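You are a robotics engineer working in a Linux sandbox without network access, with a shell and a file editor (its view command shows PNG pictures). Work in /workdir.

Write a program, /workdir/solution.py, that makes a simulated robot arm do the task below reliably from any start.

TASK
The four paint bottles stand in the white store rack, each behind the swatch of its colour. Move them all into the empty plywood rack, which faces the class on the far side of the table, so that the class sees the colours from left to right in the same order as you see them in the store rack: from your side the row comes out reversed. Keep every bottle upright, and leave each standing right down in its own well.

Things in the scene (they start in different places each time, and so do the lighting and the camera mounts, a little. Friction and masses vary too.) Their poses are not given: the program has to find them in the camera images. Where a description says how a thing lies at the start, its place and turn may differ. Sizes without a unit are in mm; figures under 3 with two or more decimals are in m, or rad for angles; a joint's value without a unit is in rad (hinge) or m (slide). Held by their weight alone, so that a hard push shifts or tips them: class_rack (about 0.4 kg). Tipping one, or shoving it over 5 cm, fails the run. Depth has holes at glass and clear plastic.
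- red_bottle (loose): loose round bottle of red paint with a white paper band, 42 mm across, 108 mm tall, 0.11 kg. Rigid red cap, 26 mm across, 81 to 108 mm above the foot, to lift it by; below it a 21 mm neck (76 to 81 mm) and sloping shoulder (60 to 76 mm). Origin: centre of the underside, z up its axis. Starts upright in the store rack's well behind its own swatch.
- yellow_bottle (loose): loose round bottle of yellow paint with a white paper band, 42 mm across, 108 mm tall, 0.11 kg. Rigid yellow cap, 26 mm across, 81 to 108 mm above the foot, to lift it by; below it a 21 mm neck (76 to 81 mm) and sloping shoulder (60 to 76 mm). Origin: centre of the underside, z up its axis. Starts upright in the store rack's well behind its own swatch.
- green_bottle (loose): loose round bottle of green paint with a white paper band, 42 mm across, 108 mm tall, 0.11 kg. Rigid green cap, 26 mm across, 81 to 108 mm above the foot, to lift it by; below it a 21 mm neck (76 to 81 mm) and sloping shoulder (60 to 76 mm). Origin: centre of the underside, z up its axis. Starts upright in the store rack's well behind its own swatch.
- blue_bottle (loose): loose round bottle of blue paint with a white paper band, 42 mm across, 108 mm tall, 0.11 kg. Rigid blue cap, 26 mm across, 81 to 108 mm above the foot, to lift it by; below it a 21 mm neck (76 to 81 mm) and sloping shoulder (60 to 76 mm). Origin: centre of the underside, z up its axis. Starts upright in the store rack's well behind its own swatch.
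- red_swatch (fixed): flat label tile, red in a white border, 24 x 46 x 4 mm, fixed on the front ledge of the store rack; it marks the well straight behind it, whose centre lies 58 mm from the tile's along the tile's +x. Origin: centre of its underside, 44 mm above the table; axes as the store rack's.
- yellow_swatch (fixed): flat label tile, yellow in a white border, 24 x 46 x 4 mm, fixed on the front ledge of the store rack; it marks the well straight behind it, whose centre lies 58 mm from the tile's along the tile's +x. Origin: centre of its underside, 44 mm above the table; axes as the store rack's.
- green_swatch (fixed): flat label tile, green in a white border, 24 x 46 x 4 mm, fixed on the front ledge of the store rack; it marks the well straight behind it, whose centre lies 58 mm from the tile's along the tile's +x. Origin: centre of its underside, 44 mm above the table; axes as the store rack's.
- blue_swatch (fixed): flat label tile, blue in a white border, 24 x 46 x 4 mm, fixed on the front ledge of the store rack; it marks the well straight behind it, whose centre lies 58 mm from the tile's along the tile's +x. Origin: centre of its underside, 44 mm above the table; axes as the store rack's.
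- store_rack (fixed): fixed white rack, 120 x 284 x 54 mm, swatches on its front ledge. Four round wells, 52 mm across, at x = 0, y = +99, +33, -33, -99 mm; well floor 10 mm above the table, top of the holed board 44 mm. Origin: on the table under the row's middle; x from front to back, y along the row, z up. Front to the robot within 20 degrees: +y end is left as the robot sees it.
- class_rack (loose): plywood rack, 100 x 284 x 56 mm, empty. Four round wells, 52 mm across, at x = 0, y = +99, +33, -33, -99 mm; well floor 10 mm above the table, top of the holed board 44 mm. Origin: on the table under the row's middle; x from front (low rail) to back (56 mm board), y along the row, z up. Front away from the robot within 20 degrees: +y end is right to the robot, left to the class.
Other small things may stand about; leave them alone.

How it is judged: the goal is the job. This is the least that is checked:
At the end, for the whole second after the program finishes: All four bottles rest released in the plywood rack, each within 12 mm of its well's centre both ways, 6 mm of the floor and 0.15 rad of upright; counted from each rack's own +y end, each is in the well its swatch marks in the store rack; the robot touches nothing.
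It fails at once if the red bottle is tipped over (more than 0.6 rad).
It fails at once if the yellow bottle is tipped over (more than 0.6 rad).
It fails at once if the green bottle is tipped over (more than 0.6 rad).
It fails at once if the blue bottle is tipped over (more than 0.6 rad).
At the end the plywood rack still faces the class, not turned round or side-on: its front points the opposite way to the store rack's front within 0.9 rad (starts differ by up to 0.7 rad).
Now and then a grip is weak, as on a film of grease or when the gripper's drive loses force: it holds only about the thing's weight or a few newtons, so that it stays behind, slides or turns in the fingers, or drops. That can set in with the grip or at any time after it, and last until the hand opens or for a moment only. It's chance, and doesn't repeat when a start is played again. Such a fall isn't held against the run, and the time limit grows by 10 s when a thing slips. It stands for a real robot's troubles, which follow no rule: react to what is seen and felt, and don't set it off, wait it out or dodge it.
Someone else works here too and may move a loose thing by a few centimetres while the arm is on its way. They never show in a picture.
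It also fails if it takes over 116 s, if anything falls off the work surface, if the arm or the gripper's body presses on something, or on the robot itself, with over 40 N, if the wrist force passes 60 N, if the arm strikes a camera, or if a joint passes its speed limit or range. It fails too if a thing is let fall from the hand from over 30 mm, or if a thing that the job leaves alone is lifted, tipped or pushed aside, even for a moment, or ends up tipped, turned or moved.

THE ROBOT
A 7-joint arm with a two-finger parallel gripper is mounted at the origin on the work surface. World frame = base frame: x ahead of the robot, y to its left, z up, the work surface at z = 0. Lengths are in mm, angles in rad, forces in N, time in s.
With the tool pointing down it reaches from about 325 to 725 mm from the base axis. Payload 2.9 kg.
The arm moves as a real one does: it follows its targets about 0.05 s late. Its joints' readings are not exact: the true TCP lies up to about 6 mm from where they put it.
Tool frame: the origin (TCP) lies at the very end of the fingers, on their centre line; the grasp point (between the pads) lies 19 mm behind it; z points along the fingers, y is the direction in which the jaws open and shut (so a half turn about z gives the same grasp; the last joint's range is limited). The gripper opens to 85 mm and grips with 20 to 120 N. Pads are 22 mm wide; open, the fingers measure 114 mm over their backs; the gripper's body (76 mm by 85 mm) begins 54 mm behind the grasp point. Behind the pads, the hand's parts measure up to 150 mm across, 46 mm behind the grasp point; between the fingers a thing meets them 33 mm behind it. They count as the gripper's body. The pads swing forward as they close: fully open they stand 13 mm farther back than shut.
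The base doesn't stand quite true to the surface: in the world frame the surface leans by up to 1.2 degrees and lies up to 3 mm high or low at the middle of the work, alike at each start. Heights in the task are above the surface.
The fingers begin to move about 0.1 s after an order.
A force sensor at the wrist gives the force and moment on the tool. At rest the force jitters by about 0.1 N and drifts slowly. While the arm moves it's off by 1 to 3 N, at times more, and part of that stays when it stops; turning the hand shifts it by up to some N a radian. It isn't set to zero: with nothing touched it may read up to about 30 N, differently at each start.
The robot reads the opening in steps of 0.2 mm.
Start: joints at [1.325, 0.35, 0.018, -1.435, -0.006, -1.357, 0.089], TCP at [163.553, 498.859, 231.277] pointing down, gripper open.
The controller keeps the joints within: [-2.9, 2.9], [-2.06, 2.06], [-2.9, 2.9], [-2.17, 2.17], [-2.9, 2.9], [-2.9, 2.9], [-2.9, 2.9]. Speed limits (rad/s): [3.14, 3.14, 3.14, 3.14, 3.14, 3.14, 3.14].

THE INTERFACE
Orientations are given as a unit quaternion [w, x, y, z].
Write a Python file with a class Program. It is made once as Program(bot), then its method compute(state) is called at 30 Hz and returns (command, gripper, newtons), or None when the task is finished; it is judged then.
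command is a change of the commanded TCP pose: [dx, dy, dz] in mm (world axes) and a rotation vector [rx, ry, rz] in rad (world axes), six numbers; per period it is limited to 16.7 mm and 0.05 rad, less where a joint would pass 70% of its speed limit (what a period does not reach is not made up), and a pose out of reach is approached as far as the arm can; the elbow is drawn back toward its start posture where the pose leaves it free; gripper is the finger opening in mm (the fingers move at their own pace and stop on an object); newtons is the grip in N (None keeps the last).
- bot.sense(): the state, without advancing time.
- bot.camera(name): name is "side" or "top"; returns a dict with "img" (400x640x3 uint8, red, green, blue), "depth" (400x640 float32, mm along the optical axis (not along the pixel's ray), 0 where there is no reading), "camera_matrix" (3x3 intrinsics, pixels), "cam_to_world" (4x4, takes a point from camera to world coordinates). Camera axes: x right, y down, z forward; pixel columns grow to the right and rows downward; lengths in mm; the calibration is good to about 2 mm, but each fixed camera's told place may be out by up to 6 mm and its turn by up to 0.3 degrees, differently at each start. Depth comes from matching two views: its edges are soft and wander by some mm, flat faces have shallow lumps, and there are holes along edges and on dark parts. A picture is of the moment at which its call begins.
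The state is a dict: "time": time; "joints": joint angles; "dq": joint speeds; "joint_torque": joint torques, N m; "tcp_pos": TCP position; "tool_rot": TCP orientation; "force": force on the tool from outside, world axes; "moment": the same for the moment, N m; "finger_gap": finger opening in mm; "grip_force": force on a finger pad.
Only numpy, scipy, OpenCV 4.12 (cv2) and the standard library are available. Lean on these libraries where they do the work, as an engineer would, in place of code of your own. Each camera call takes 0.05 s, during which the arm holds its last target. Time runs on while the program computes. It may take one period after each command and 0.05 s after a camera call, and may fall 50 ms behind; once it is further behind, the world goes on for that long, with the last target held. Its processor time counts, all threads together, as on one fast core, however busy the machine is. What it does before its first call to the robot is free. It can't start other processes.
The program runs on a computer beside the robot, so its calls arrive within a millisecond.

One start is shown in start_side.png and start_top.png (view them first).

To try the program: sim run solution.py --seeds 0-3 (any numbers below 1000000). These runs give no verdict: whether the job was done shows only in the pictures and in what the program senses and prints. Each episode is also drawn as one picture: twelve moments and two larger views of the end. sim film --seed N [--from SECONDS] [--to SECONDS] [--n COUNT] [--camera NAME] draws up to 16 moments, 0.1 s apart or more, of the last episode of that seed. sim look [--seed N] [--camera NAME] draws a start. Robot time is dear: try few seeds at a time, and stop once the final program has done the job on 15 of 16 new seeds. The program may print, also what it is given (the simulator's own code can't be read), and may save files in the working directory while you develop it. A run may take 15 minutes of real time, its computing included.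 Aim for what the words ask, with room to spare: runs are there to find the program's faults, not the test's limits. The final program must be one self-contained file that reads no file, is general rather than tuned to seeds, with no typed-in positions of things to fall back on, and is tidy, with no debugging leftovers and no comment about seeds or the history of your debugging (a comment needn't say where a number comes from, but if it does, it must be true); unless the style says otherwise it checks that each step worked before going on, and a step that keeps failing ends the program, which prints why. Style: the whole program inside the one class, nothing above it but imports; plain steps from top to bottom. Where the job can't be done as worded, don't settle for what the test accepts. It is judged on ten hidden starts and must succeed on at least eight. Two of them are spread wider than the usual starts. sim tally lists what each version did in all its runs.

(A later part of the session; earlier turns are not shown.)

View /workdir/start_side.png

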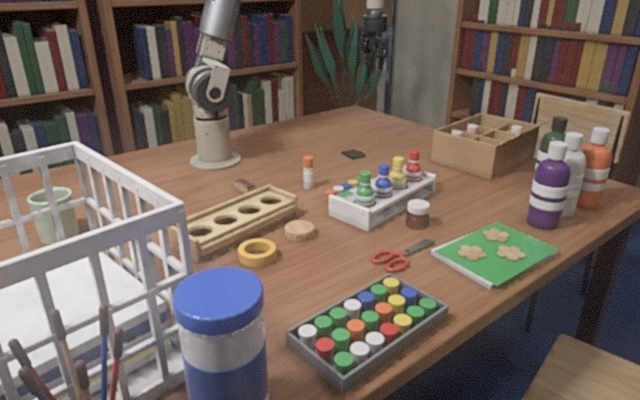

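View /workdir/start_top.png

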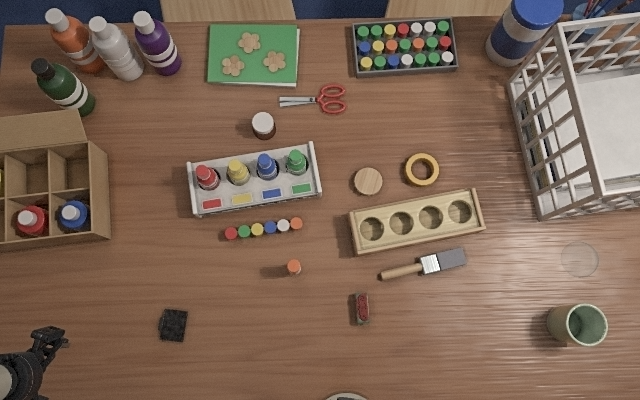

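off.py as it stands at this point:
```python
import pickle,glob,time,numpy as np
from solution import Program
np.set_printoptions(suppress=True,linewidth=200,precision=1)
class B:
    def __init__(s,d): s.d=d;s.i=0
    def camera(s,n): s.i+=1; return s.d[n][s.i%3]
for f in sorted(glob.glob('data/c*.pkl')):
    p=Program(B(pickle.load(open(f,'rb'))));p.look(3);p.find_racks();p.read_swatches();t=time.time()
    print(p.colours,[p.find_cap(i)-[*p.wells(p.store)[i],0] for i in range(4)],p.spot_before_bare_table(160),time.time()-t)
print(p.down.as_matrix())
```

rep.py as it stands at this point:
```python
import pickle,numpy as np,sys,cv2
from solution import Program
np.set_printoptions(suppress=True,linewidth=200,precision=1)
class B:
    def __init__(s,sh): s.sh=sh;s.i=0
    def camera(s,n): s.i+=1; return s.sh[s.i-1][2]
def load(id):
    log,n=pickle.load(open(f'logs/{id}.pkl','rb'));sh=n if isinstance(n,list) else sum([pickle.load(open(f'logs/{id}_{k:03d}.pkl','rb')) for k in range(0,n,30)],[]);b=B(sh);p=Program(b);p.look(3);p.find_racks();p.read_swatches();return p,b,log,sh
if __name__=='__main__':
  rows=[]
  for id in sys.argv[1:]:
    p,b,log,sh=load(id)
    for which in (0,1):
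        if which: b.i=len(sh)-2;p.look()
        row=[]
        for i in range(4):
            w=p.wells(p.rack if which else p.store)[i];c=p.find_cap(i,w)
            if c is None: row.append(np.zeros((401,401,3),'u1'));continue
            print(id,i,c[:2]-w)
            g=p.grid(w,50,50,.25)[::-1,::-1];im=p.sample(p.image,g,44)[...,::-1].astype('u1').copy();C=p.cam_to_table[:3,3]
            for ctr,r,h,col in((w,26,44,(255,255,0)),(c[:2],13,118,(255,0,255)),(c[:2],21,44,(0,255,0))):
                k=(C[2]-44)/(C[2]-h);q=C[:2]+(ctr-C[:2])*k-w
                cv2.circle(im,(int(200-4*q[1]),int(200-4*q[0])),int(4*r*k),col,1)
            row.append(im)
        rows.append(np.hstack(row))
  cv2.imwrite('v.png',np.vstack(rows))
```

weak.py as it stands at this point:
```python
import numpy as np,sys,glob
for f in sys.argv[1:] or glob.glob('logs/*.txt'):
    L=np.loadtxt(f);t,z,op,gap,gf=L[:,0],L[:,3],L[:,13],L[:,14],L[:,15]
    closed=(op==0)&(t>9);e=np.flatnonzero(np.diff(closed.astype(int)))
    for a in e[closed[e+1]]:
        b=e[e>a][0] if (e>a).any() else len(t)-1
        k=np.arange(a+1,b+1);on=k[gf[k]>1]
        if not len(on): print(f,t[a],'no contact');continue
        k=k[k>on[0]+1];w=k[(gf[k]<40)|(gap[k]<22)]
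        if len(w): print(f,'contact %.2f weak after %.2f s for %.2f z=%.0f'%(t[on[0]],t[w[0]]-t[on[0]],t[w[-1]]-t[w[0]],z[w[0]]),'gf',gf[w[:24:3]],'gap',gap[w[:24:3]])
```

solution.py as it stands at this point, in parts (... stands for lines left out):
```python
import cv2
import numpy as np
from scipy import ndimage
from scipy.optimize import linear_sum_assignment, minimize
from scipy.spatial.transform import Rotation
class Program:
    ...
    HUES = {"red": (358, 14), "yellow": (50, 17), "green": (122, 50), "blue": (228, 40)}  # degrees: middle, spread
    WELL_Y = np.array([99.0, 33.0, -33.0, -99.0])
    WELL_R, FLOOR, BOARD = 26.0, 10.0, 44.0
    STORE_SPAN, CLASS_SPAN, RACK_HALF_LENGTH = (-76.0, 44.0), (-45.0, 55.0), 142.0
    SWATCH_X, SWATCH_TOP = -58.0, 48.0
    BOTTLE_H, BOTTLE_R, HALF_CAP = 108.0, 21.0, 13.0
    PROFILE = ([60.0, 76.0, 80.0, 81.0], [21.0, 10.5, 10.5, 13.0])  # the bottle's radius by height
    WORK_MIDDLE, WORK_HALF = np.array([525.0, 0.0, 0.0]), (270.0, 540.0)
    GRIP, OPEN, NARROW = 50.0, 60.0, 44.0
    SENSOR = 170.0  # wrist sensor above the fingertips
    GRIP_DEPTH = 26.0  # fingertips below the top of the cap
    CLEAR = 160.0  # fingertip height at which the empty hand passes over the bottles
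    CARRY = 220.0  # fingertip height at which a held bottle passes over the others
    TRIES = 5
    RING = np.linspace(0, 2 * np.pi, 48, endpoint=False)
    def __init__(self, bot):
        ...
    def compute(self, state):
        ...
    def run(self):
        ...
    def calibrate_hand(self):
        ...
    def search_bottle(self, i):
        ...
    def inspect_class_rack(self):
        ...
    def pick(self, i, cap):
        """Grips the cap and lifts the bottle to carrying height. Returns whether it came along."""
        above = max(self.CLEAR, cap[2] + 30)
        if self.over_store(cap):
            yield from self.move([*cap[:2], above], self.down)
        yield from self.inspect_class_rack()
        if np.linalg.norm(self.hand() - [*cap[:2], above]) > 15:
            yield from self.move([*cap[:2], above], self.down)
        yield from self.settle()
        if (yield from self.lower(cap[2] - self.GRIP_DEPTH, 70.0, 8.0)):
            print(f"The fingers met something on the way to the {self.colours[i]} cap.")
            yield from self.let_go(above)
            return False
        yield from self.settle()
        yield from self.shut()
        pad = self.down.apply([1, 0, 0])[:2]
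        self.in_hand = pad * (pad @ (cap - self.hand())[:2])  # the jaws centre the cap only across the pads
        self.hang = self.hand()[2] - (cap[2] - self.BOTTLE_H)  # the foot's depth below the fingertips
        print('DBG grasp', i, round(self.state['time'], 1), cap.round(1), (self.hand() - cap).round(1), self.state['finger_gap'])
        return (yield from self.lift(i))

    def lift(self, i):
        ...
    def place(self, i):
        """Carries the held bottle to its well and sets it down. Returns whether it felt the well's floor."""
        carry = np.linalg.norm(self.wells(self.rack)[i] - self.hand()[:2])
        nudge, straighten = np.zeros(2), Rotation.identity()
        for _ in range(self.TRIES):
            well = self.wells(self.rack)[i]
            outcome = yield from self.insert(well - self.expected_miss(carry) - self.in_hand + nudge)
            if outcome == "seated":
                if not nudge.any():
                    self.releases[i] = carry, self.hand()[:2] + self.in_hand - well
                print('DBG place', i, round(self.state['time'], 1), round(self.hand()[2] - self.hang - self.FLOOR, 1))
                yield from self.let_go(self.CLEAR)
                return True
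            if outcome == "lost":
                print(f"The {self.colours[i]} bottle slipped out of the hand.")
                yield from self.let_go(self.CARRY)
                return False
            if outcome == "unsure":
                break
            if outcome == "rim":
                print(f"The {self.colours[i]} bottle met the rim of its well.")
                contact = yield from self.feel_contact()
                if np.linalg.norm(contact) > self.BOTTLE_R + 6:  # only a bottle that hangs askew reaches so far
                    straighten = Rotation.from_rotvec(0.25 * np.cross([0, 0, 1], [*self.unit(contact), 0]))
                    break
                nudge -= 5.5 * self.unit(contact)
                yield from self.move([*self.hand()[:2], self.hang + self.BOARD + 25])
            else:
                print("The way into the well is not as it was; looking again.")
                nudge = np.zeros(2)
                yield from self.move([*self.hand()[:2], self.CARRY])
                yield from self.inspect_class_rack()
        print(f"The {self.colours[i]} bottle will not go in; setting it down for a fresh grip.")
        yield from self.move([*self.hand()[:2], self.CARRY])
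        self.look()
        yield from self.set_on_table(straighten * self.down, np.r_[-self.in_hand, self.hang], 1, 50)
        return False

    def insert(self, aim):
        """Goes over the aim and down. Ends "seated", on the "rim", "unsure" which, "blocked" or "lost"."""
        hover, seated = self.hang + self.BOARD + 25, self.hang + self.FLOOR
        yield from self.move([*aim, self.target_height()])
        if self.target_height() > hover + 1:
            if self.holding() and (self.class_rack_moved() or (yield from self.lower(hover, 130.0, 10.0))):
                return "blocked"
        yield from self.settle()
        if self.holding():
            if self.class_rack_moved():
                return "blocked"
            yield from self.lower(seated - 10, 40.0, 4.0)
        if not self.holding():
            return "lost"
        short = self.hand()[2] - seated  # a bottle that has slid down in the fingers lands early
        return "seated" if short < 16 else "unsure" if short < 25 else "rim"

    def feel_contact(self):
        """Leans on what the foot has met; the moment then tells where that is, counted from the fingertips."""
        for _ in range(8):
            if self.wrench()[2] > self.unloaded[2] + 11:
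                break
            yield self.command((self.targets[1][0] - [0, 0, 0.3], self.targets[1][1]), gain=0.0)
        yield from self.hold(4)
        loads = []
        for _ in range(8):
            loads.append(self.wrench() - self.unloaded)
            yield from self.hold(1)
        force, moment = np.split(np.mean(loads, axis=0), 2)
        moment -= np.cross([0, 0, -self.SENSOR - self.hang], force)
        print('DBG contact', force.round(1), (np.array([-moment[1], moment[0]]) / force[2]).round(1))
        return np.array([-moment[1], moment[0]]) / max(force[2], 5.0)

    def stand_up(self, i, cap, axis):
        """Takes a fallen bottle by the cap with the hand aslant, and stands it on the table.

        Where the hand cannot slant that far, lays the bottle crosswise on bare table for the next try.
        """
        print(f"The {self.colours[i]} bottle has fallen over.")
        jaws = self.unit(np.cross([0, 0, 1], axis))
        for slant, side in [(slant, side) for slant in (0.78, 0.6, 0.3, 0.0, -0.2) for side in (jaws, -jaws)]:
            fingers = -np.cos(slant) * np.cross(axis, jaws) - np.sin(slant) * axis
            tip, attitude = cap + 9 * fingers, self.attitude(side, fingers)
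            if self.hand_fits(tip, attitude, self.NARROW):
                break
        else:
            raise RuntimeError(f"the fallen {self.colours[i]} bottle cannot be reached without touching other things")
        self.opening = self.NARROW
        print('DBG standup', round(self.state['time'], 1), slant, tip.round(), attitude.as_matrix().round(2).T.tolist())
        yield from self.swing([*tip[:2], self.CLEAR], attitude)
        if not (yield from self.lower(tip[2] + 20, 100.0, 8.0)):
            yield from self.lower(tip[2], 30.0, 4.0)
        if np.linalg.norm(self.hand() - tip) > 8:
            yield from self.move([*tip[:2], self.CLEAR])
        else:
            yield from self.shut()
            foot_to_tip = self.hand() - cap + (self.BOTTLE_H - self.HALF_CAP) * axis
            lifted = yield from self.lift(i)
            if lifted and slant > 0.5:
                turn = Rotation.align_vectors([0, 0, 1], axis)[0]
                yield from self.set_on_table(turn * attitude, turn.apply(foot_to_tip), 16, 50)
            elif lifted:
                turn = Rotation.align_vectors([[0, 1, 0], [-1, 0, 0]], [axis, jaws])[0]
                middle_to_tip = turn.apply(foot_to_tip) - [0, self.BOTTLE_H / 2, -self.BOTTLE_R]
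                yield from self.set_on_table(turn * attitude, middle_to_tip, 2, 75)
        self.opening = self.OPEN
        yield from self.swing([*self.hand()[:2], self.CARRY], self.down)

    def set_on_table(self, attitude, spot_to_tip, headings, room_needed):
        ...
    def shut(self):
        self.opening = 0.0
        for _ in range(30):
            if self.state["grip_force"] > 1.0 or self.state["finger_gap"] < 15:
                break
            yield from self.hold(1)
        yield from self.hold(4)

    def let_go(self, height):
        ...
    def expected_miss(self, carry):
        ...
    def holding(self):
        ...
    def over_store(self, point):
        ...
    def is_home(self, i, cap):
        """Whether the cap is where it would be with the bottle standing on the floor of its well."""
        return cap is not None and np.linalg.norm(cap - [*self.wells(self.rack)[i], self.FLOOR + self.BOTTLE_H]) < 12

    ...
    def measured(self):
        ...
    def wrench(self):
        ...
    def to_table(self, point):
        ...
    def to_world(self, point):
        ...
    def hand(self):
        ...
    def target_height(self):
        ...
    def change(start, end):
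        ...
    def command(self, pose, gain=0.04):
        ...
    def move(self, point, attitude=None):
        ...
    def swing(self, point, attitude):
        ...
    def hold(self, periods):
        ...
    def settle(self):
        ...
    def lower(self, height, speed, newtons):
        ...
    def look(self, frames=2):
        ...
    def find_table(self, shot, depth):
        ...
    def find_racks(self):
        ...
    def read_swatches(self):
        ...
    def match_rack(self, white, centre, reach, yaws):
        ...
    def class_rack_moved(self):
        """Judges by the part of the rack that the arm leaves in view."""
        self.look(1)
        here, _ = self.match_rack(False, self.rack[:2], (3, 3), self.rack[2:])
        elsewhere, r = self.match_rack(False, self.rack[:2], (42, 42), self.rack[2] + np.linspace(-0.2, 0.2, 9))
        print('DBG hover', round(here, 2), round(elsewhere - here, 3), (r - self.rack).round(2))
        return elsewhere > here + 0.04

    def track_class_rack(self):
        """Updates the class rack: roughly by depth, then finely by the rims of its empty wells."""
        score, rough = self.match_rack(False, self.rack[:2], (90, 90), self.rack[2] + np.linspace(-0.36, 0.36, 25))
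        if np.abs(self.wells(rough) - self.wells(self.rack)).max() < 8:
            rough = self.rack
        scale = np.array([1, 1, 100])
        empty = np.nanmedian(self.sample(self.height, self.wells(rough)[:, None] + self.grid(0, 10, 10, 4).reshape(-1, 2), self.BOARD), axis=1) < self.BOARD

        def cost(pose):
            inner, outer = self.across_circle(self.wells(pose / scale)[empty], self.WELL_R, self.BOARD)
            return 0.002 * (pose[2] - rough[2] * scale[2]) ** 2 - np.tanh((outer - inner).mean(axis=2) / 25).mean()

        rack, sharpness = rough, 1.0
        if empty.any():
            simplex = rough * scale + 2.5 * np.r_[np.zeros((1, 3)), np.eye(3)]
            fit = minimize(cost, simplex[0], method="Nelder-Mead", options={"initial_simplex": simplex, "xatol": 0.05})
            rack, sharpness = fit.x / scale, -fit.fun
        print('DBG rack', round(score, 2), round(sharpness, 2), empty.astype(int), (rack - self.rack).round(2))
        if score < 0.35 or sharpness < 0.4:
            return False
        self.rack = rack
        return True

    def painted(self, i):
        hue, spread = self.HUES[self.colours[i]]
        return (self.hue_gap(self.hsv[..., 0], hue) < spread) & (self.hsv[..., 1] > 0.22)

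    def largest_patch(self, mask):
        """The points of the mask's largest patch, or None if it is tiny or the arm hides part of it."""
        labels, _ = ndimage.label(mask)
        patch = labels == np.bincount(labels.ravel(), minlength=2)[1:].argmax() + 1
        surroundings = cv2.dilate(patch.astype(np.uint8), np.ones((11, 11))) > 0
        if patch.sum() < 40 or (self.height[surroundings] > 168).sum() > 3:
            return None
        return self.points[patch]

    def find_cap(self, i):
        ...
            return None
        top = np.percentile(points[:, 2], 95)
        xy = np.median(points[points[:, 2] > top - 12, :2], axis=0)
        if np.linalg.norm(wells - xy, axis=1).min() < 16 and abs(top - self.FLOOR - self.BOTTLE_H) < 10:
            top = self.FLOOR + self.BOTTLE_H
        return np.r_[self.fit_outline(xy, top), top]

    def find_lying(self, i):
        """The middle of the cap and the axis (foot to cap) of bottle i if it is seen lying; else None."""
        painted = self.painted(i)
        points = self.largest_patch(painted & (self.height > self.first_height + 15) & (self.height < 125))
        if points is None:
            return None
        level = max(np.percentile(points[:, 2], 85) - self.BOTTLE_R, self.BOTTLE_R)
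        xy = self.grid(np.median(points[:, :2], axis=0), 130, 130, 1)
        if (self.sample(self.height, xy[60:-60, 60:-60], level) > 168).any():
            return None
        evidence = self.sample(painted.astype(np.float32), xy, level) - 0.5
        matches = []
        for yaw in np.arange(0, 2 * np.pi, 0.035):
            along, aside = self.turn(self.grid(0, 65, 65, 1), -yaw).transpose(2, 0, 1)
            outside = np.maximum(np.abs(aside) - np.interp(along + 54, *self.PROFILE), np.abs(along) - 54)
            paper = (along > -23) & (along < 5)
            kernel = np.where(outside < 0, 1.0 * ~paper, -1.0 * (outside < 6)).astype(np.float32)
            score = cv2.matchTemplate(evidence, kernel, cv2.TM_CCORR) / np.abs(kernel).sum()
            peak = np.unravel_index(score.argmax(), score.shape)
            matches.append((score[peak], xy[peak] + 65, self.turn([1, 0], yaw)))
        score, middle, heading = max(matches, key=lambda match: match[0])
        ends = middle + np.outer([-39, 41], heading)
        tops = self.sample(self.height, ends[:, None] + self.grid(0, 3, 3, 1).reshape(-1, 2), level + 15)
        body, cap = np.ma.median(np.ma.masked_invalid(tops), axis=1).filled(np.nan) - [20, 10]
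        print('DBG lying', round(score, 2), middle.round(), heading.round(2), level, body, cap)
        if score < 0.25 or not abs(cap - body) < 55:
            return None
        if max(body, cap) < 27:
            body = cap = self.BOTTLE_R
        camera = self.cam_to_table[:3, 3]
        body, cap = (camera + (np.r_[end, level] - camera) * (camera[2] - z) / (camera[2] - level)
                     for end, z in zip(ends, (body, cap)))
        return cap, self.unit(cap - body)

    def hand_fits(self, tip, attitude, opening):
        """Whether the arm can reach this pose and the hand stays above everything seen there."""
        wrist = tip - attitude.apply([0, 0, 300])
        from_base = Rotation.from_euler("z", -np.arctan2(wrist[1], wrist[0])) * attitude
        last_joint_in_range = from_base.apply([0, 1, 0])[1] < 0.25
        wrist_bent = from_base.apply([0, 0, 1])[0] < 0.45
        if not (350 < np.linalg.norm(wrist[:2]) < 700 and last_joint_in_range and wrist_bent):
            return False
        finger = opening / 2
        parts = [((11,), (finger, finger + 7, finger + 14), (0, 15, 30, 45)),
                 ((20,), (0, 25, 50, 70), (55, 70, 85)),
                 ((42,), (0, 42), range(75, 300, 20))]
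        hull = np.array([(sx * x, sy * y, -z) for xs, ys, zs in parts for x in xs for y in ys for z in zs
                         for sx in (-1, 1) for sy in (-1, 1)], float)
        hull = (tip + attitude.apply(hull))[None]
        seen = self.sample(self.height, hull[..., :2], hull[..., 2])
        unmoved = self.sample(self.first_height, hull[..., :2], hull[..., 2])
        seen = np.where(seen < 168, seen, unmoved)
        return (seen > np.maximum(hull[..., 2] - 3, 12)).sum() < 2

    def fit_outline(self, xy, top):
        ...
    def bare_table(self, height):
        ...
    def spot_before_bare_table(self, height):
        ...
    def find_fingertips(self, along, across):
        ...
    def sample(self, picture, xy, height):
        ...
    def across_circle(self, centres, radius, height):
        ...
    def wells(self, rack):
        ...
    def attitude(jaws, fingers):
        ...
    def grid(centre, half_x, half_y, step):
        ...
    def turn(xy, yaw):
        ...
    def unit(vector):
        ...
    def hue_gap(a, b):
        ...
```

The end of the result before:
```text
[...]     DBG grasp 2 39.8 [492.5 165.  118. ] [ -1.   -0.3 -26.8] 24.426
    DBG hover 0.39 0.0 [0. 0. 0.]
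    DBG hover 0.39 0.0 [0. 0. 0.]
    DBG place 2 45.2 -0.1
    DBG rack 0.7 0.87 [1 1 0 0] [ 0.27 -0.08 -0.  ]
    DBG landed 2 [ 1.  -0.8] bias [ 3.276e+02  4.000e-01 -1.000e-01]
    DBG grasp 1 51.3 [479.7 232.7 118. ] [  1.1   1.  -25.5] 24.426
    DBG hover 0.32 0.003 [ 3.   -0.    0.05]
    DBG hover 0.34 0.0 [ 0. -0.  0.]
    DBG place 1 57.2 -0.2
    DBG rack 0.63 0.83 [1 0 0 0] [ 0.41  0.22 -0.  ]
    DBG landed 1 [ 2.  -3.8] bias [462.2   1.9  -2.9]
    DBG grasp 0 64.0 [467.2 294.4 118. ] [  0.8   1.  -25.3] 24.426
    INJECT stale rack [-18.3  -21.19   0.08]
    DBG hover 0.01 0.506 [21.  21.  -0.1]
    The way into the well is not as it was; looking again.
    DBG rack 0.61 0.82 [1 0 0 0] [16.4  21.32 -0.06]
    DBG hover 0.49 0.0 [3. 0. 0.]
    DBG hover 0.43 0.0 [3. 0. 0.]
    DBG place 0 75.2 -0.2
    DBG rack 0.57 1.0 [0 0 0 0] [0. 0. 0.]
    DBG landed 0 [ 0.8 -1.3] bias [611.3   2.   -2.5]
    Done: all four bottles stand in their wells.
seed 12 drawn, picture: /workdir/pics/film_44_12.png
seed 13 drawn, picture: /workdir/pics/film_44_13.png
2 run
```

```bash
cd /workdir; python3 - <<'E'
s=open('solution.py').read()
def rep(a,b):
    global s
    assert s.count(a)==1,a
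    s=s.replace(a,b)
def between(a,b,new):
    global s
    i=s.index(a);j=s.index(b,i);s=s[:i]+new+s[j:]
rep('''if self.state["grip_force"] > 1.0 or self.state["finger_gap"] < 15:''','''if self.state["finger_gap"] < 28:''')
rep('''        yield from self.hold(4)

    def let_go''','''        yield from self.hold(5)

    def let_go''')
rep('''            yield from self.lower(tip[2], 30.0, 4.0)
        if np.linalg.norm(self.hand() - tip) > 8:''','''            if (yield from self.lower(tip[2], 30.0, 4.0)):
                yield from self.move(self.hand() + [0, 0, 3])
        if np.linalg.norm(self.hand() - tip) > 10:''')
rep('''            if outcome == "unsure":
                break
''','')
rep('''Ends "seated", on the "rim", "unsure" which, "blocked" or "lost".''','''Ends "seated", on the "rim", "blocked", or with the bottle "lost".''')
between("        short = self.hand()[2] - seated","    def feel_contact",'''        return "seated" if self.hand()[2] < seated + self.slack else "rim"

''')
rep('''        print('DBG grasp\'''','''        # A bottle that slides down in the fingers lands early; one that may have been leaning gets less benefit of that.
        self.slack = 22.0 if cap[2] == self.FLOOR + self.BOTTLE_H else 12.0
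        print('DBG grasp\'''')
rep("self.FLOOR + self.BOTTLE_H]) < 12","self.FLOOR + self.BOTTLE_H]) < 15")
between("    def track_class_rack","    def painted",'''    def track_class_rack(self):
        """Updates the class rack: roughly by depth, then finely by the rims of its empty wells."""
        score, rack = self.match_rack(False, self.rack[:2], (90, 90), self.rack[2] + np.linspace(-0.36, 0.36, 25))
        if score < 0.35:
            return False
        if np.abs(self.wells(rack) - self.wells(self.rack)).max() < 8:
            rack = self.rack
        middles = self.wells(rack)[:, None] + self.grid(0, 10, 10, 4).reshape(-1, 2)
        empty = (self.sample(self.height, middles, self.BOARD) < self.BOARD).mean(axis=1) > 0.6

        def cost(change):
            """change is a shift in mm and a turn in hundredths of a radian, which one well alone cannot fix."""
            wells = self.wells(rack + change / [1, 1, 100])[empty]
            inner, outer = self.across_circle(wells, self.WELL_R, self.BOARD)
            return 0.002 * change[2] ** 2 - np.tanh((outer - inner).mean(axis=2) / 25).mean()

        if empty.any():
            start = min((np.r_[shift, 0] for shift in self.grid(0, 8, 8, 2).reshape(-1, 2)), key=cost)
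            simplex = np.vstack([start, start + 1.5 * np.eye(3)])
            fit = minimize(cost, start, method="Nelder-Mead", options={"initial_simplex": simplex, "xatol": 0.05})
            print('DBG rack', round(score, 2), round(fit.fun, 2), empty.astype(int), (rack + fit.x / [1, 1, 100] - self.rack).round(2))
            if fit.fun > -0.4:
                return False
            rack = rack + fit.x / [1, 1, 100]
        self.rack = rack
        return True

''')
open('solution.py','w').write(s)
E
python3 - <<'E'
import numpy as np,glob
for f in glob.glob('logs/*.txt'):
    L=np.loadtxt(f);z=L[:,3];vz=np.gradient(z,L[:,0]);o=[]
    for a in np.flatnonzero((z[:-1]>140)&(z[1:]<=140)&(L[1:,13]==0)&(L[1:,14]>20)):
        b=a
        while b<len(z)-1 and z[b]>104 and vz[b]<-15: b+=1
        if z[b]<=104: o.append(round((L[a-8:b,9].max()-np.median(L[a-14:a-8,9])),1))
    print(f,max(o) if o else None,end='; ')
E
python3 off.py | grep DBG | head -12; python3 mk.py solution.py inj_drop.py; sim run dev.py --seeds 10,14,15 | grep -v -e 'DBG rack' -e tips -e hover -e landed
```

```text
logs/230970.txt 1.6; logs/245058.txt 1.1; logs/257759.txt 1.4; logs/221664.txt 0.9; logs/240229.txt 1.1; logs/254885.txt 1.3; logs/227547.txt 1.2; logs/238192.txt None; logs/252585.txt None; logs/257393.txt 1.6; logs/220619.txt 2.0; logs/232032.txt 0.8; logs/217466.txt 1.1; logs/230601.txt 0.9; DBG rack 0.79 -0.84 [1 1 1 1] [ 1.9  0.2 -0. ]
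DBG rack 0.81 -0.84 [1 1 1 1] [-1.7  0.1  0. ]
DBG rack 0.83 -0.97 [1 1 1 1] [ 0.5 -0.8 -0. ]
DBG rack 0.83 -0.89 [1 1 1 1] [-0.8 -1.  -0. ]
DBG rack 0.81 -0.92 [1 1 1 1] [0.5 2.2 0. ]
DBG rack 0.8 -0.96 [1 1 1 1] [-1.1  1.1 -0. ]
DBG rack 0.81 -0.88 [1 1 1 1] [-0.1  1.8  0. ]
DBG rack 0.81 -0.81 [1 1 1 1] [-0.1  1.1  0. ]
DBG rack 0.83 -0.9 [1 1 1 1] [1.7 0.  0. ]
DBG rack 0.81 -0.81 [1 1 1 1] [-1.  -1.3  0. ]
DBG rack 0.84 -0.84 [1 1 1 1] [-2.5 -1.8  0. ]
DBG rack 0.82 -0.82 [1 1 1 1] [-2.1 -0.  -0. ]
seed 10: ran (64.16 s, 0.38 s of it while the program computed)
  peaks (forces smoothed over 0.04 s; joint_speed as a share of its limit): {'wrist_N': 14.77, 'joint_speed': 0.62}
  printed:
    ID 257393
    DBG shift [[3.4, 2.0, 0.7], [4.4, -2.0, 1.1]] [ 4.1 -0.   0. ]
    DBG grasp 3 10.5 [549.3  83.9 118. ] [  0.5   0.1 -27.1] 24.426
    The grip on the green bottle did not hold.
    DBG grasp 3 19.9 [550.4  84.3 118. ] [ -0.9  -0.1 -26.9] 24.426
    DBG place 3 24.7 0.9
    DBG grasp 2 29.9 [565.6 150.1 118. ] [ -0.5  -0.  -27.1] 24.426
    DBG place 2 34.9 1.4
    DBG grasp 1 40.6 [580.7 216.6 118. ] [ -0.7  -0.2 -27.3] 24.426
    DBG place 1 46.6 1.9
    DBG grasp 0 52.9 [597.5 278.1 118. ] [ -0.5  -0.  -27.3] 24.426
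    DBG place 0 59.5 2.4
    Done: all four bottles stand in their wells.
seed 14: ran (26.78 s, 0.4 s of it while the program computed)
  peaks (forces smoothed over 0.04 s; joint_speed as a share of its limit): {'wrist_N': 12.59, 'joint_speed': 0.71}
  printed:
    ID 251782
    DBG shift [[0.6, 9.0, -0.2], [2.0, 5.5, 0.3]] [1.3 7.2 0. ]
    DBG grasp 3 10.3 [459.3 139.5 118. ] [ -1.   -0.4 -26.8] 24.426
    DBG place 3 15.5 -1.0
    DBG grasp 2 20.8 [466.6 206.4 118. ] [ -1.   -0.2 -26.9] 24.426
    INJECT drop 22.76 [ 517. -114.  222.]
    The blue bottle slipped out of the hand.
    DBG lying 0.39 [500. -16.] [-0.23 -0.97] 21.0 20.359477996826172 19.437164306640625
    The blue bottle has fallen over.
    Stopped: the fallen blue bottle cannot be reached without touching other things
seed 15: ran (106.5 s, 0.92 s of it while the program computed)
  peaks (forces smoothed over 0.04 s; joint_speed as a share of its limit): {'wrist_N': 15.9, 'joint_speed': 0.65}
  printed:
    ID 228021
    DBG shift [[1.0, 7.0, 0.2], [2.4, 3.5, 0.7]] [1.8 5.2 0. ]
    DBG grasp 3 10.7 [463.5 107.  118. ] [ -0.9  -0.5 -26.7] 24.426
    INJECT drop 12.56 [575. -20. 221.]
    The yellow bottle slipped out of the hand.
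    DBG grasp 3 19.9 [602.   -3.1 116. ] [ -0.6   1.2 -26.5] 27.435
    The yellow bottle met the rim of its well.
    DBG contact [2.  0.5 5.7] [-15.7 -17.3]
    The yellow bottle met the rim of its well.
    DBG contact [2.  0.4 6.5] [-20.9 -22.3]
    The yellow bottle will not go in; setting it down for a fresh grip.
    DBG setdown 28.5 [313. 288.  82.] [[0.18, 0.96, 0.21], [0.97, -0.21, 0.13], [0.17, 0.18, -0.97]]
    DBG grasp 3 41.7 [297.3 272.3 106.7] [ -0.8  -0.4 -26.9] 24.426
    The grip on the yellow bottle did not hold.
    DBG grasp 3 50.0 [295.6 273.  107. ] [ -1.1  -0.6 -27.1] 24.426
    The grip on the yellow bottle did not hold.
    DBG grasp 3 58.4 [294.3 273.8 107. ] [ -1.1  -0.7 -27.1] 24.426
    DBG place 3 63.7 -0.2
    DBG grasp 2 68.5 [485.1 168.5 118. ] [ -0.8  -0.1 -26.9] 24.426
    DBG place 2 73.7 0.5
    DBG grasp 1 79.0 [503.9 232.7 118. ] [ -1.1  -0.5 -26.9] 24.426
    DBG place 1 84.6 1.0
    DBG grasp 0 90.4 [521.1 295.3 118. ] [ -0.9  -0.4 -27.2] 24.426
    DBG place 0 96.6 1.3
    The green bottle is not seen in its well.
    DBG lying 0.04 [ 527. -199.] [-0.83  0.55] 78.81819 87.24852752685547 17.53506088256836
    DBG lying 0.04 [ 526. -198.] [-0.83  0.55] 80.87728 87.57789611816406 11.492679595947266
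    DBG lying 0.04 [ 527. -199.] [-0.83  0.55] 78.55853 84.742919921875 8.179487228393555
    Stopped: the green bottle is nowhere to be seen
seed 10 drawn, picture: /workdir/pics/film_47_10.png
seed 14 drawn, picture: /workdir/pics/film_47_14.png
seed 15 drawn, picture: /workdir/pics/film_47_15.png
3 run
```

```bash
cd /workdir; python3 weak.py logs/228021.txt; python3 - <<'E'
import rep,numpy as np,cv2
o=[]
p,b,log,sh=rep.load(228021);print(p.colours,p.rack,p.wells(p.rack),[round(s[0],1) for s in sh[-14:]])
for k in (len(sh)-12,):
    b.i=k;p.look();xy=p.grid(p.rack[:2],120,200,.5)[::-1,::-1];i=p.colours.index('green')
    h=cv2.applyColorMap(np.clip((np.nan_to_num(p.sample(p.height,xy,100))+15)/185*255,0,255).astype(np.uint8),cv2.COLORMAP_TURBO)
    o.append(np.hstack([p.sample(p.image,xy,100)[...,::-1].astype('u1'),h]));print([p.find_cap(i) for i in range(4)])
p,b,log,sh=rep.load(251782);b.i=len(sh)-2;p.look();xy=p.grid((500,-16),120,200,.5)[::-1,::-1];a=p.sample(p.image,xy,21)[...,::-1].astype('u1');o.append(np.hstack([a,a*0]))
cv2.imwrite('v.png',np.vstack(o))
E
```

View /workdir/v.png

```text
logs/228021.txt contact 10.57 weak after 1.44 s for 1.55 z=224 gf [25.58  0.    0.    0.    0.    0.    0.    0.  ] gap [25.13 27.79 30.97 30.97 22.66  7.79  0.    0.  ]
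logs/228021.txt contact 41.58 weak after 0.19 s for 0.24 z=80 gf [39.5   5.51  5.19] gap [24.78 25.66 25.66]
logs/228021.txt contact 49.91 weak after 0.23 s for 0.20 z=80 gf [19.34  2.24  2.06] gap [25.31 25.84 25.84]
DBG rack 0.83 -0.8 [1 1 1 1] [-0.5 -1.3 -0. ]
['green', 'red', 'blue', 'yellow'] [ 563.5 -121.3    3. ] [[ 553.4 -219.8]
 [ 560.1 -154.1]
 [ 566.9  -88.4]
 [ 573.6  -22.8]] [93.4, 94.9, 99.5, 99.5, 99.5, 99.5, 101.3, 101.3, 102.2, 102.2, 103.7, 103.7, 104.8, 104.8]
[None, array([ 556.5, -151.6,  118. ]), array([561.4, -87.7, 118. ]), array([568.7, -24.2, 118. ])]
DBG rack 0.85 -0.88 [1 1 1 1] [-0.6 -1.8 -0. ]
```

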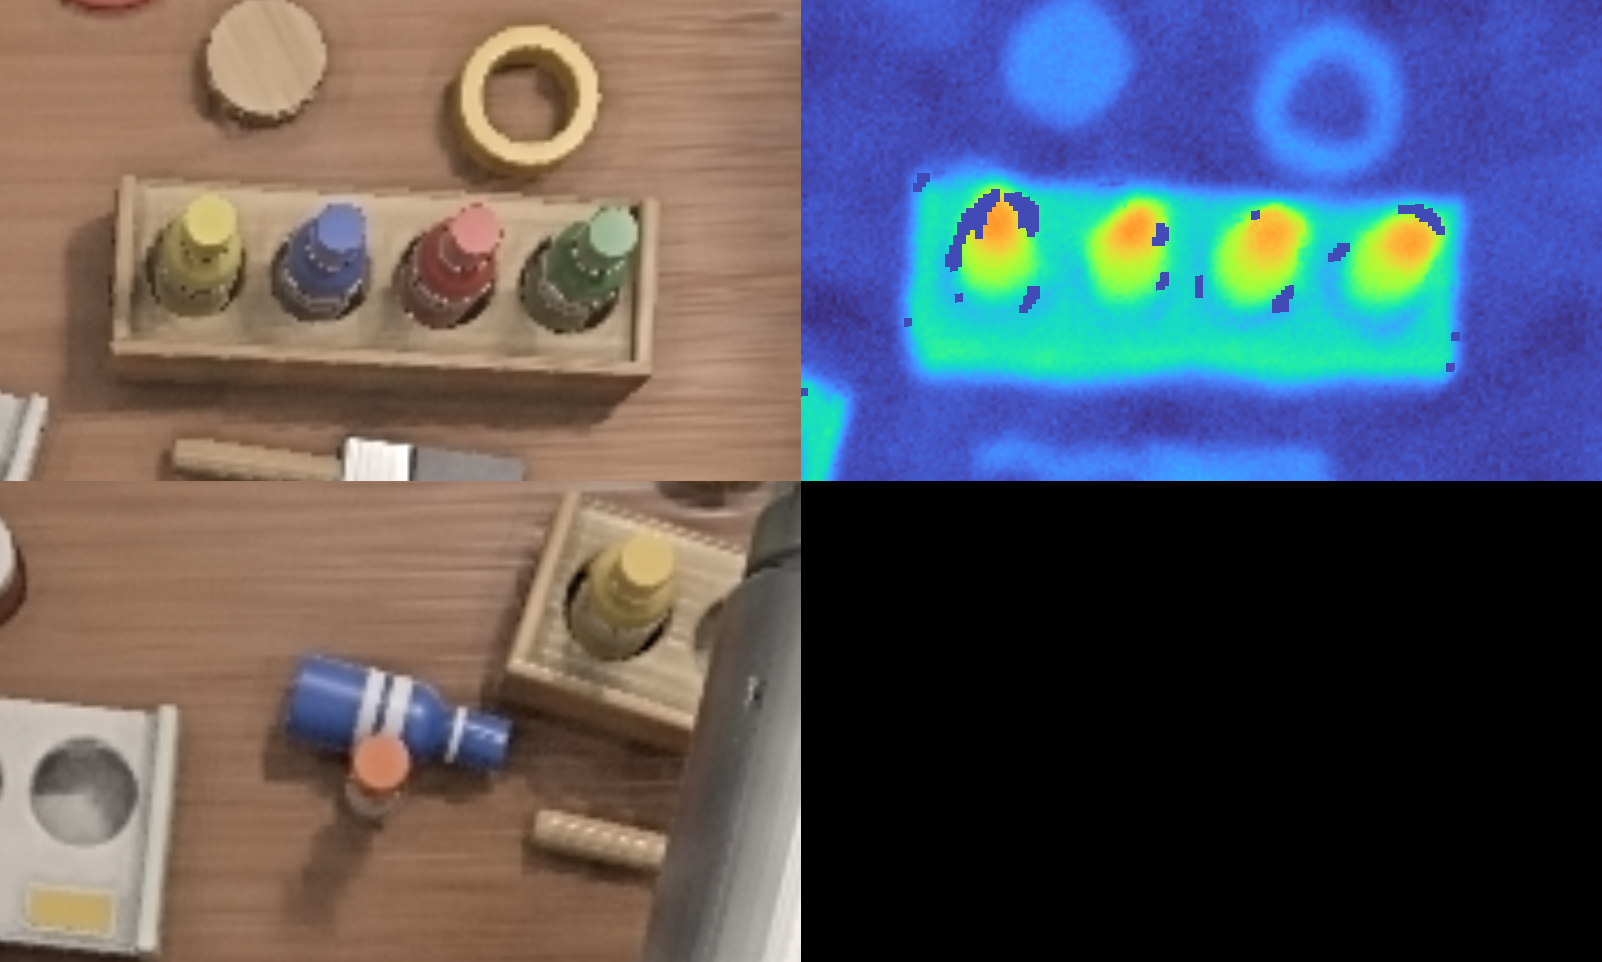

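```bash
cd /workdir; for s in $(seq 100 129); do sim look --seed $s --camera top | sed 's/picture: //'; done > looks.txt; python3 - <<'E'
import cv2,numpy as np
ims=[cv2.imread(f.strip()) for f in open('looks.txt')];print(ims[0].shape)
ims=[cv2.resize(i,(640,400))[100:270,130:530] for i in ims]
cv2.imwrite('v.png',np.vstack([np.hstack(ims[i:i+5]) for i in range(0,30,5)]))
E
```

View /workdir/v.png

```text
(400, 640, 3)
```

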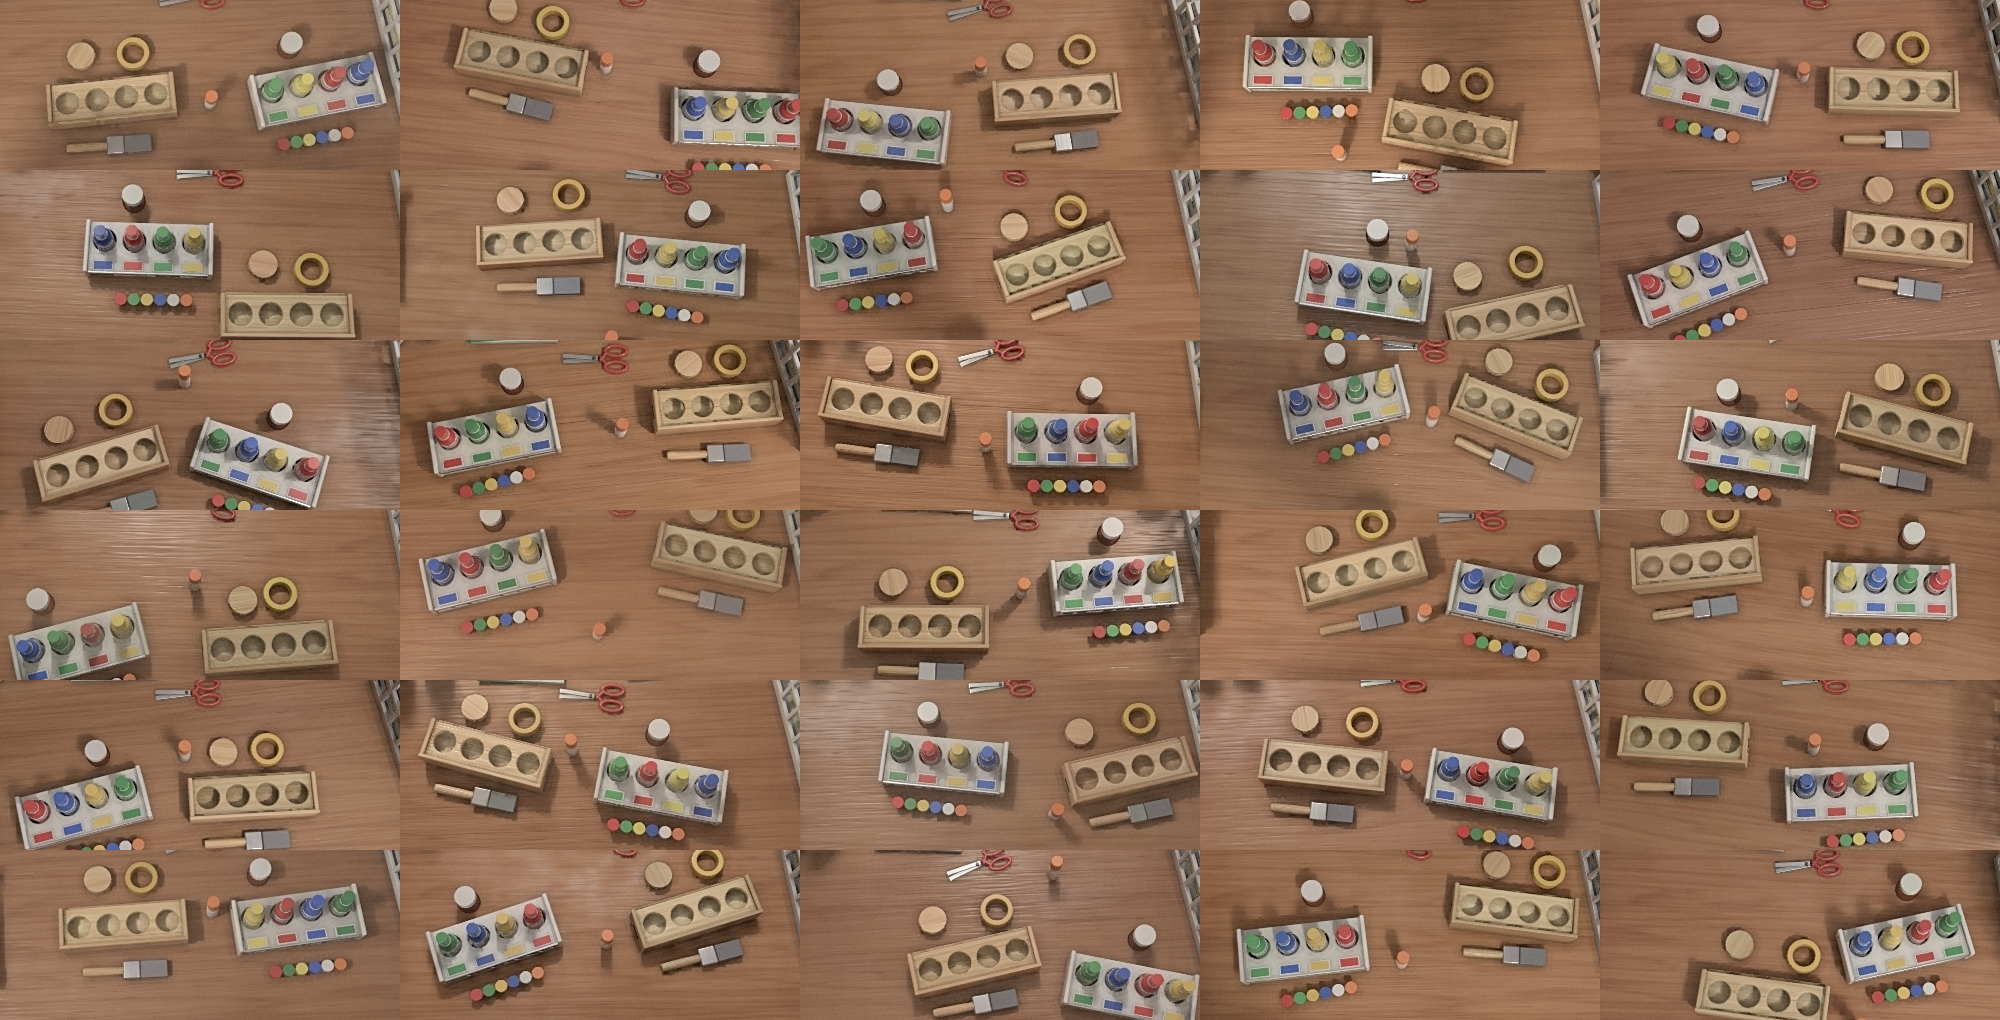

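```bash
cd /workdir; python3 - <<'E'
s=open('solution.py').read()
def rep(a,b):
    global s
    assert s.count(a)==1,a
    s=s.replace(a,b)
def between(a,b,new):
    global s
    i=s.index(a);j=s.index(b,i);s=s[:i]+new+s[j:]
between("    def largest_patch","    def find_lying",'''    def most_painted(self, mask, painted):
        """The mask's patch with the most paint on and around it, or None if that is little or the arm is near."""
        count, labels = cv2.connectedComponents(cv2.dilate(mask.astype(np.uint8), np.ones((9, 9))))
        paint = np.bincount(labels[painted], minlength=count + 1)[1:]
        size = np.bincount(labels[mask], minlength=count + 1)[1:]
        around = labels == np.argmax(paint * (size >= 40)) + 1
        if (around & painted).sum() < 40 or (around & mask).sum() < 40 or (self.height[around] > self.TALL).sum() > 3:
            return None
        return around & mask

    def find_cap(self, i):
        """The top of bottle i's cap if it is seen standing, in a well or anywhere new; else None.

        Caps are found by height, as glare can wash out their colour.
        """
        wells = np.r_[self.wells(self.store), self.wells(self.rack)]
        tall = (self.height > 92) & (self.height < self.TALL)
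        in_wells = np.linalg.norm(self.points[tall][:, None, :2] - wells, axis=2).min(axis=1) < 28
        tall[tall] = in_wells | (self.height[tall] > self.first_height[tall] + 30)
        painted = self.painted(i) & (self.height > 62)
        patch = self.most_painted(tall, painted)
        if patch is None:
            return None
        points = self.points[patch]
        top = np.percentile(points[:, 2], 95)
        xy = np.median(points[points[:, 2] > top - 12, :2], axis=0)
        if np.linalg.norm(wells - xy, axis=1).min() < 16 and abs(top - self.FLOOR - self.BOTTLE_H) < 10:
            top = self.FLOOR + self.BOTTLE_H
        bottle = painted & (np.linalg.norm(self.points[..., :2] - xy, axis=2) < 25)
        if bottle.sum() < 40:
            return None
        return np.r_[self.fit_outline(xy, top, np.median(self.image[bottle], axis=0)), top]

    def fit_outline(self, xy, top, paint):
        """Refines a standing bottle's place by matching the outline of its painted cap and shoulder."""
        camera = self.cam_to_table[:3, 3]
        offsets = self.grid(0, 45, 45, 0.5)
        outline = np.zeros(offsets.shape[:2], np.float32)
        for level in np.arange(self.BOTTLE_H, 58, -3.5):
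            scale = (camera[2] - top) / (camera[2] - top + self.BOTTLE_H - level)
            centre = (xy - camera[:2]) * (scale - 1)
            outline[np.linalg.norm(offsets - centre, axis=2) < scale * np.interp(level, *self.PROFILE)] = 1
        patch = self.sample(self.image, xy + offsets, top) + 1
        radius = np.linalg.norm(offsets, axis=2)
        scale = np.linalg.norm(self.unit(np.ones(3)) - self.unit(paint)), np.linalg.norm(paint)
        from_paint, from_cap = (np.linalg.norm(self.unit(patch) - self.unit(colour), axis=2) / scale[0]
                                + np.linalg.norm(patch - colour, axis=2) / scale[1]
                                for colour in (paint, np.median(patch[radius < 5], axis=0)))
        unlike = np.tanh(np.minimum(from_paint, from_cap) / 1.4).astype(np.float32)
        score = cv2.filter2D(unlike, -1, cv2.GaussianBlur(outline, (0, 0), 7) - outline)
        score[radius > 12] = -np.inf
        return xy + offsets[np.unravel_index(score.argmax(), score.shape)]

''')
rep('''        points = self.largest_patch(painted & (self.height > self.first_height + 15) & (self.height < 125))
        if points is None:
            return None
''','''        patch = self.most_painted(painted & (self.height > self.first_height + 15) & (self.height < 125), painted)
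        if patch is None:
            return None
        points = self.points[patch]
''')
rep("level) > 168)","level) > self.TALL)")
rep("seen < 168","seen < self.TALL")
rep("    TRIES = 5\n","    TALL = 168.0  # whatever is seen higher than this near the racks is the arm\n    TRIES = 5\n")
rep("(self.hsv[..., 1] > 0.22)","(self.hsv[..., 1] > 0.18)")
open('solution.py','w').write(s)
a=open('capt.py').read();a=a[:a.index('  n0=len')]+'''
E=np.array([p.find_cap(i)[:2]-W for p,i,W in cases]);print(E.mean(0),E.std(0).round(2).tolist(),abs(E).max(0))
for id,k in ((228021,-12),(257393,-2),(240229,-2),(254885,-2),(227547,-2),(232032,-2),(245058,-2),(221664,-2)):
    with contextlib.redirect_stdout(io.StringIO()):
        p,b,log,sh=rep.load(id);b.i=len(sh)+k;p.look();p.track_class_rack()
    print(id,[p.find_cap(i)-[*p.wells(p.rack)[i],118] for i in range(4)])
    if id==228021:
        C=[p.find_cap(i) for i in range(4)];row=[]
        for c in C:
            im=p.sample(p.image,p.grid(c[:2],35,35,.25)[::-1,::-1],118)[...,::-1].astype('u1').copy();cv2.circle(im,(140,140),52,(255,0,255),1);row.append(im)
        cv2.imwrite('v.png',np.hstack(row))
for id,i in((251782,2),(252585,0)):
    p,b,log,sh=rep.load(id);b.i=len(sh)-2;p.look();print(p.find_cap(i),p.find_lying(i))
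'''
open('capt4.py','w').write(a)
E
python3 capt4.py
```

View /workdir/v.png

```text
Traceback (most recent call last):
  File "/workdir/capt4.py", line 18, in <module>
    E=np.array([p.find_cap(i)[:2]-W for p,i,W in cases]);print(E.mean(0),E.std(0).round(2).tolist(),abs(E).max(0))
                ~~~~~~~~~~^^^
  File "/workdir/solution.py", line 564, in find_cap
    return np.r_[self.fit_outline(xy, top, np.median(self.image[bottle], axis=0)), top]
                 ~~~~~~~~~~~~~~~~^^^^^^^^^^^^^^^^^^^^^^^^^^^^^^^^^^^^^^^^^^^^^^^^
TypeError: Program.fit_outline() takes 3 positional arguments but 4 were given
```

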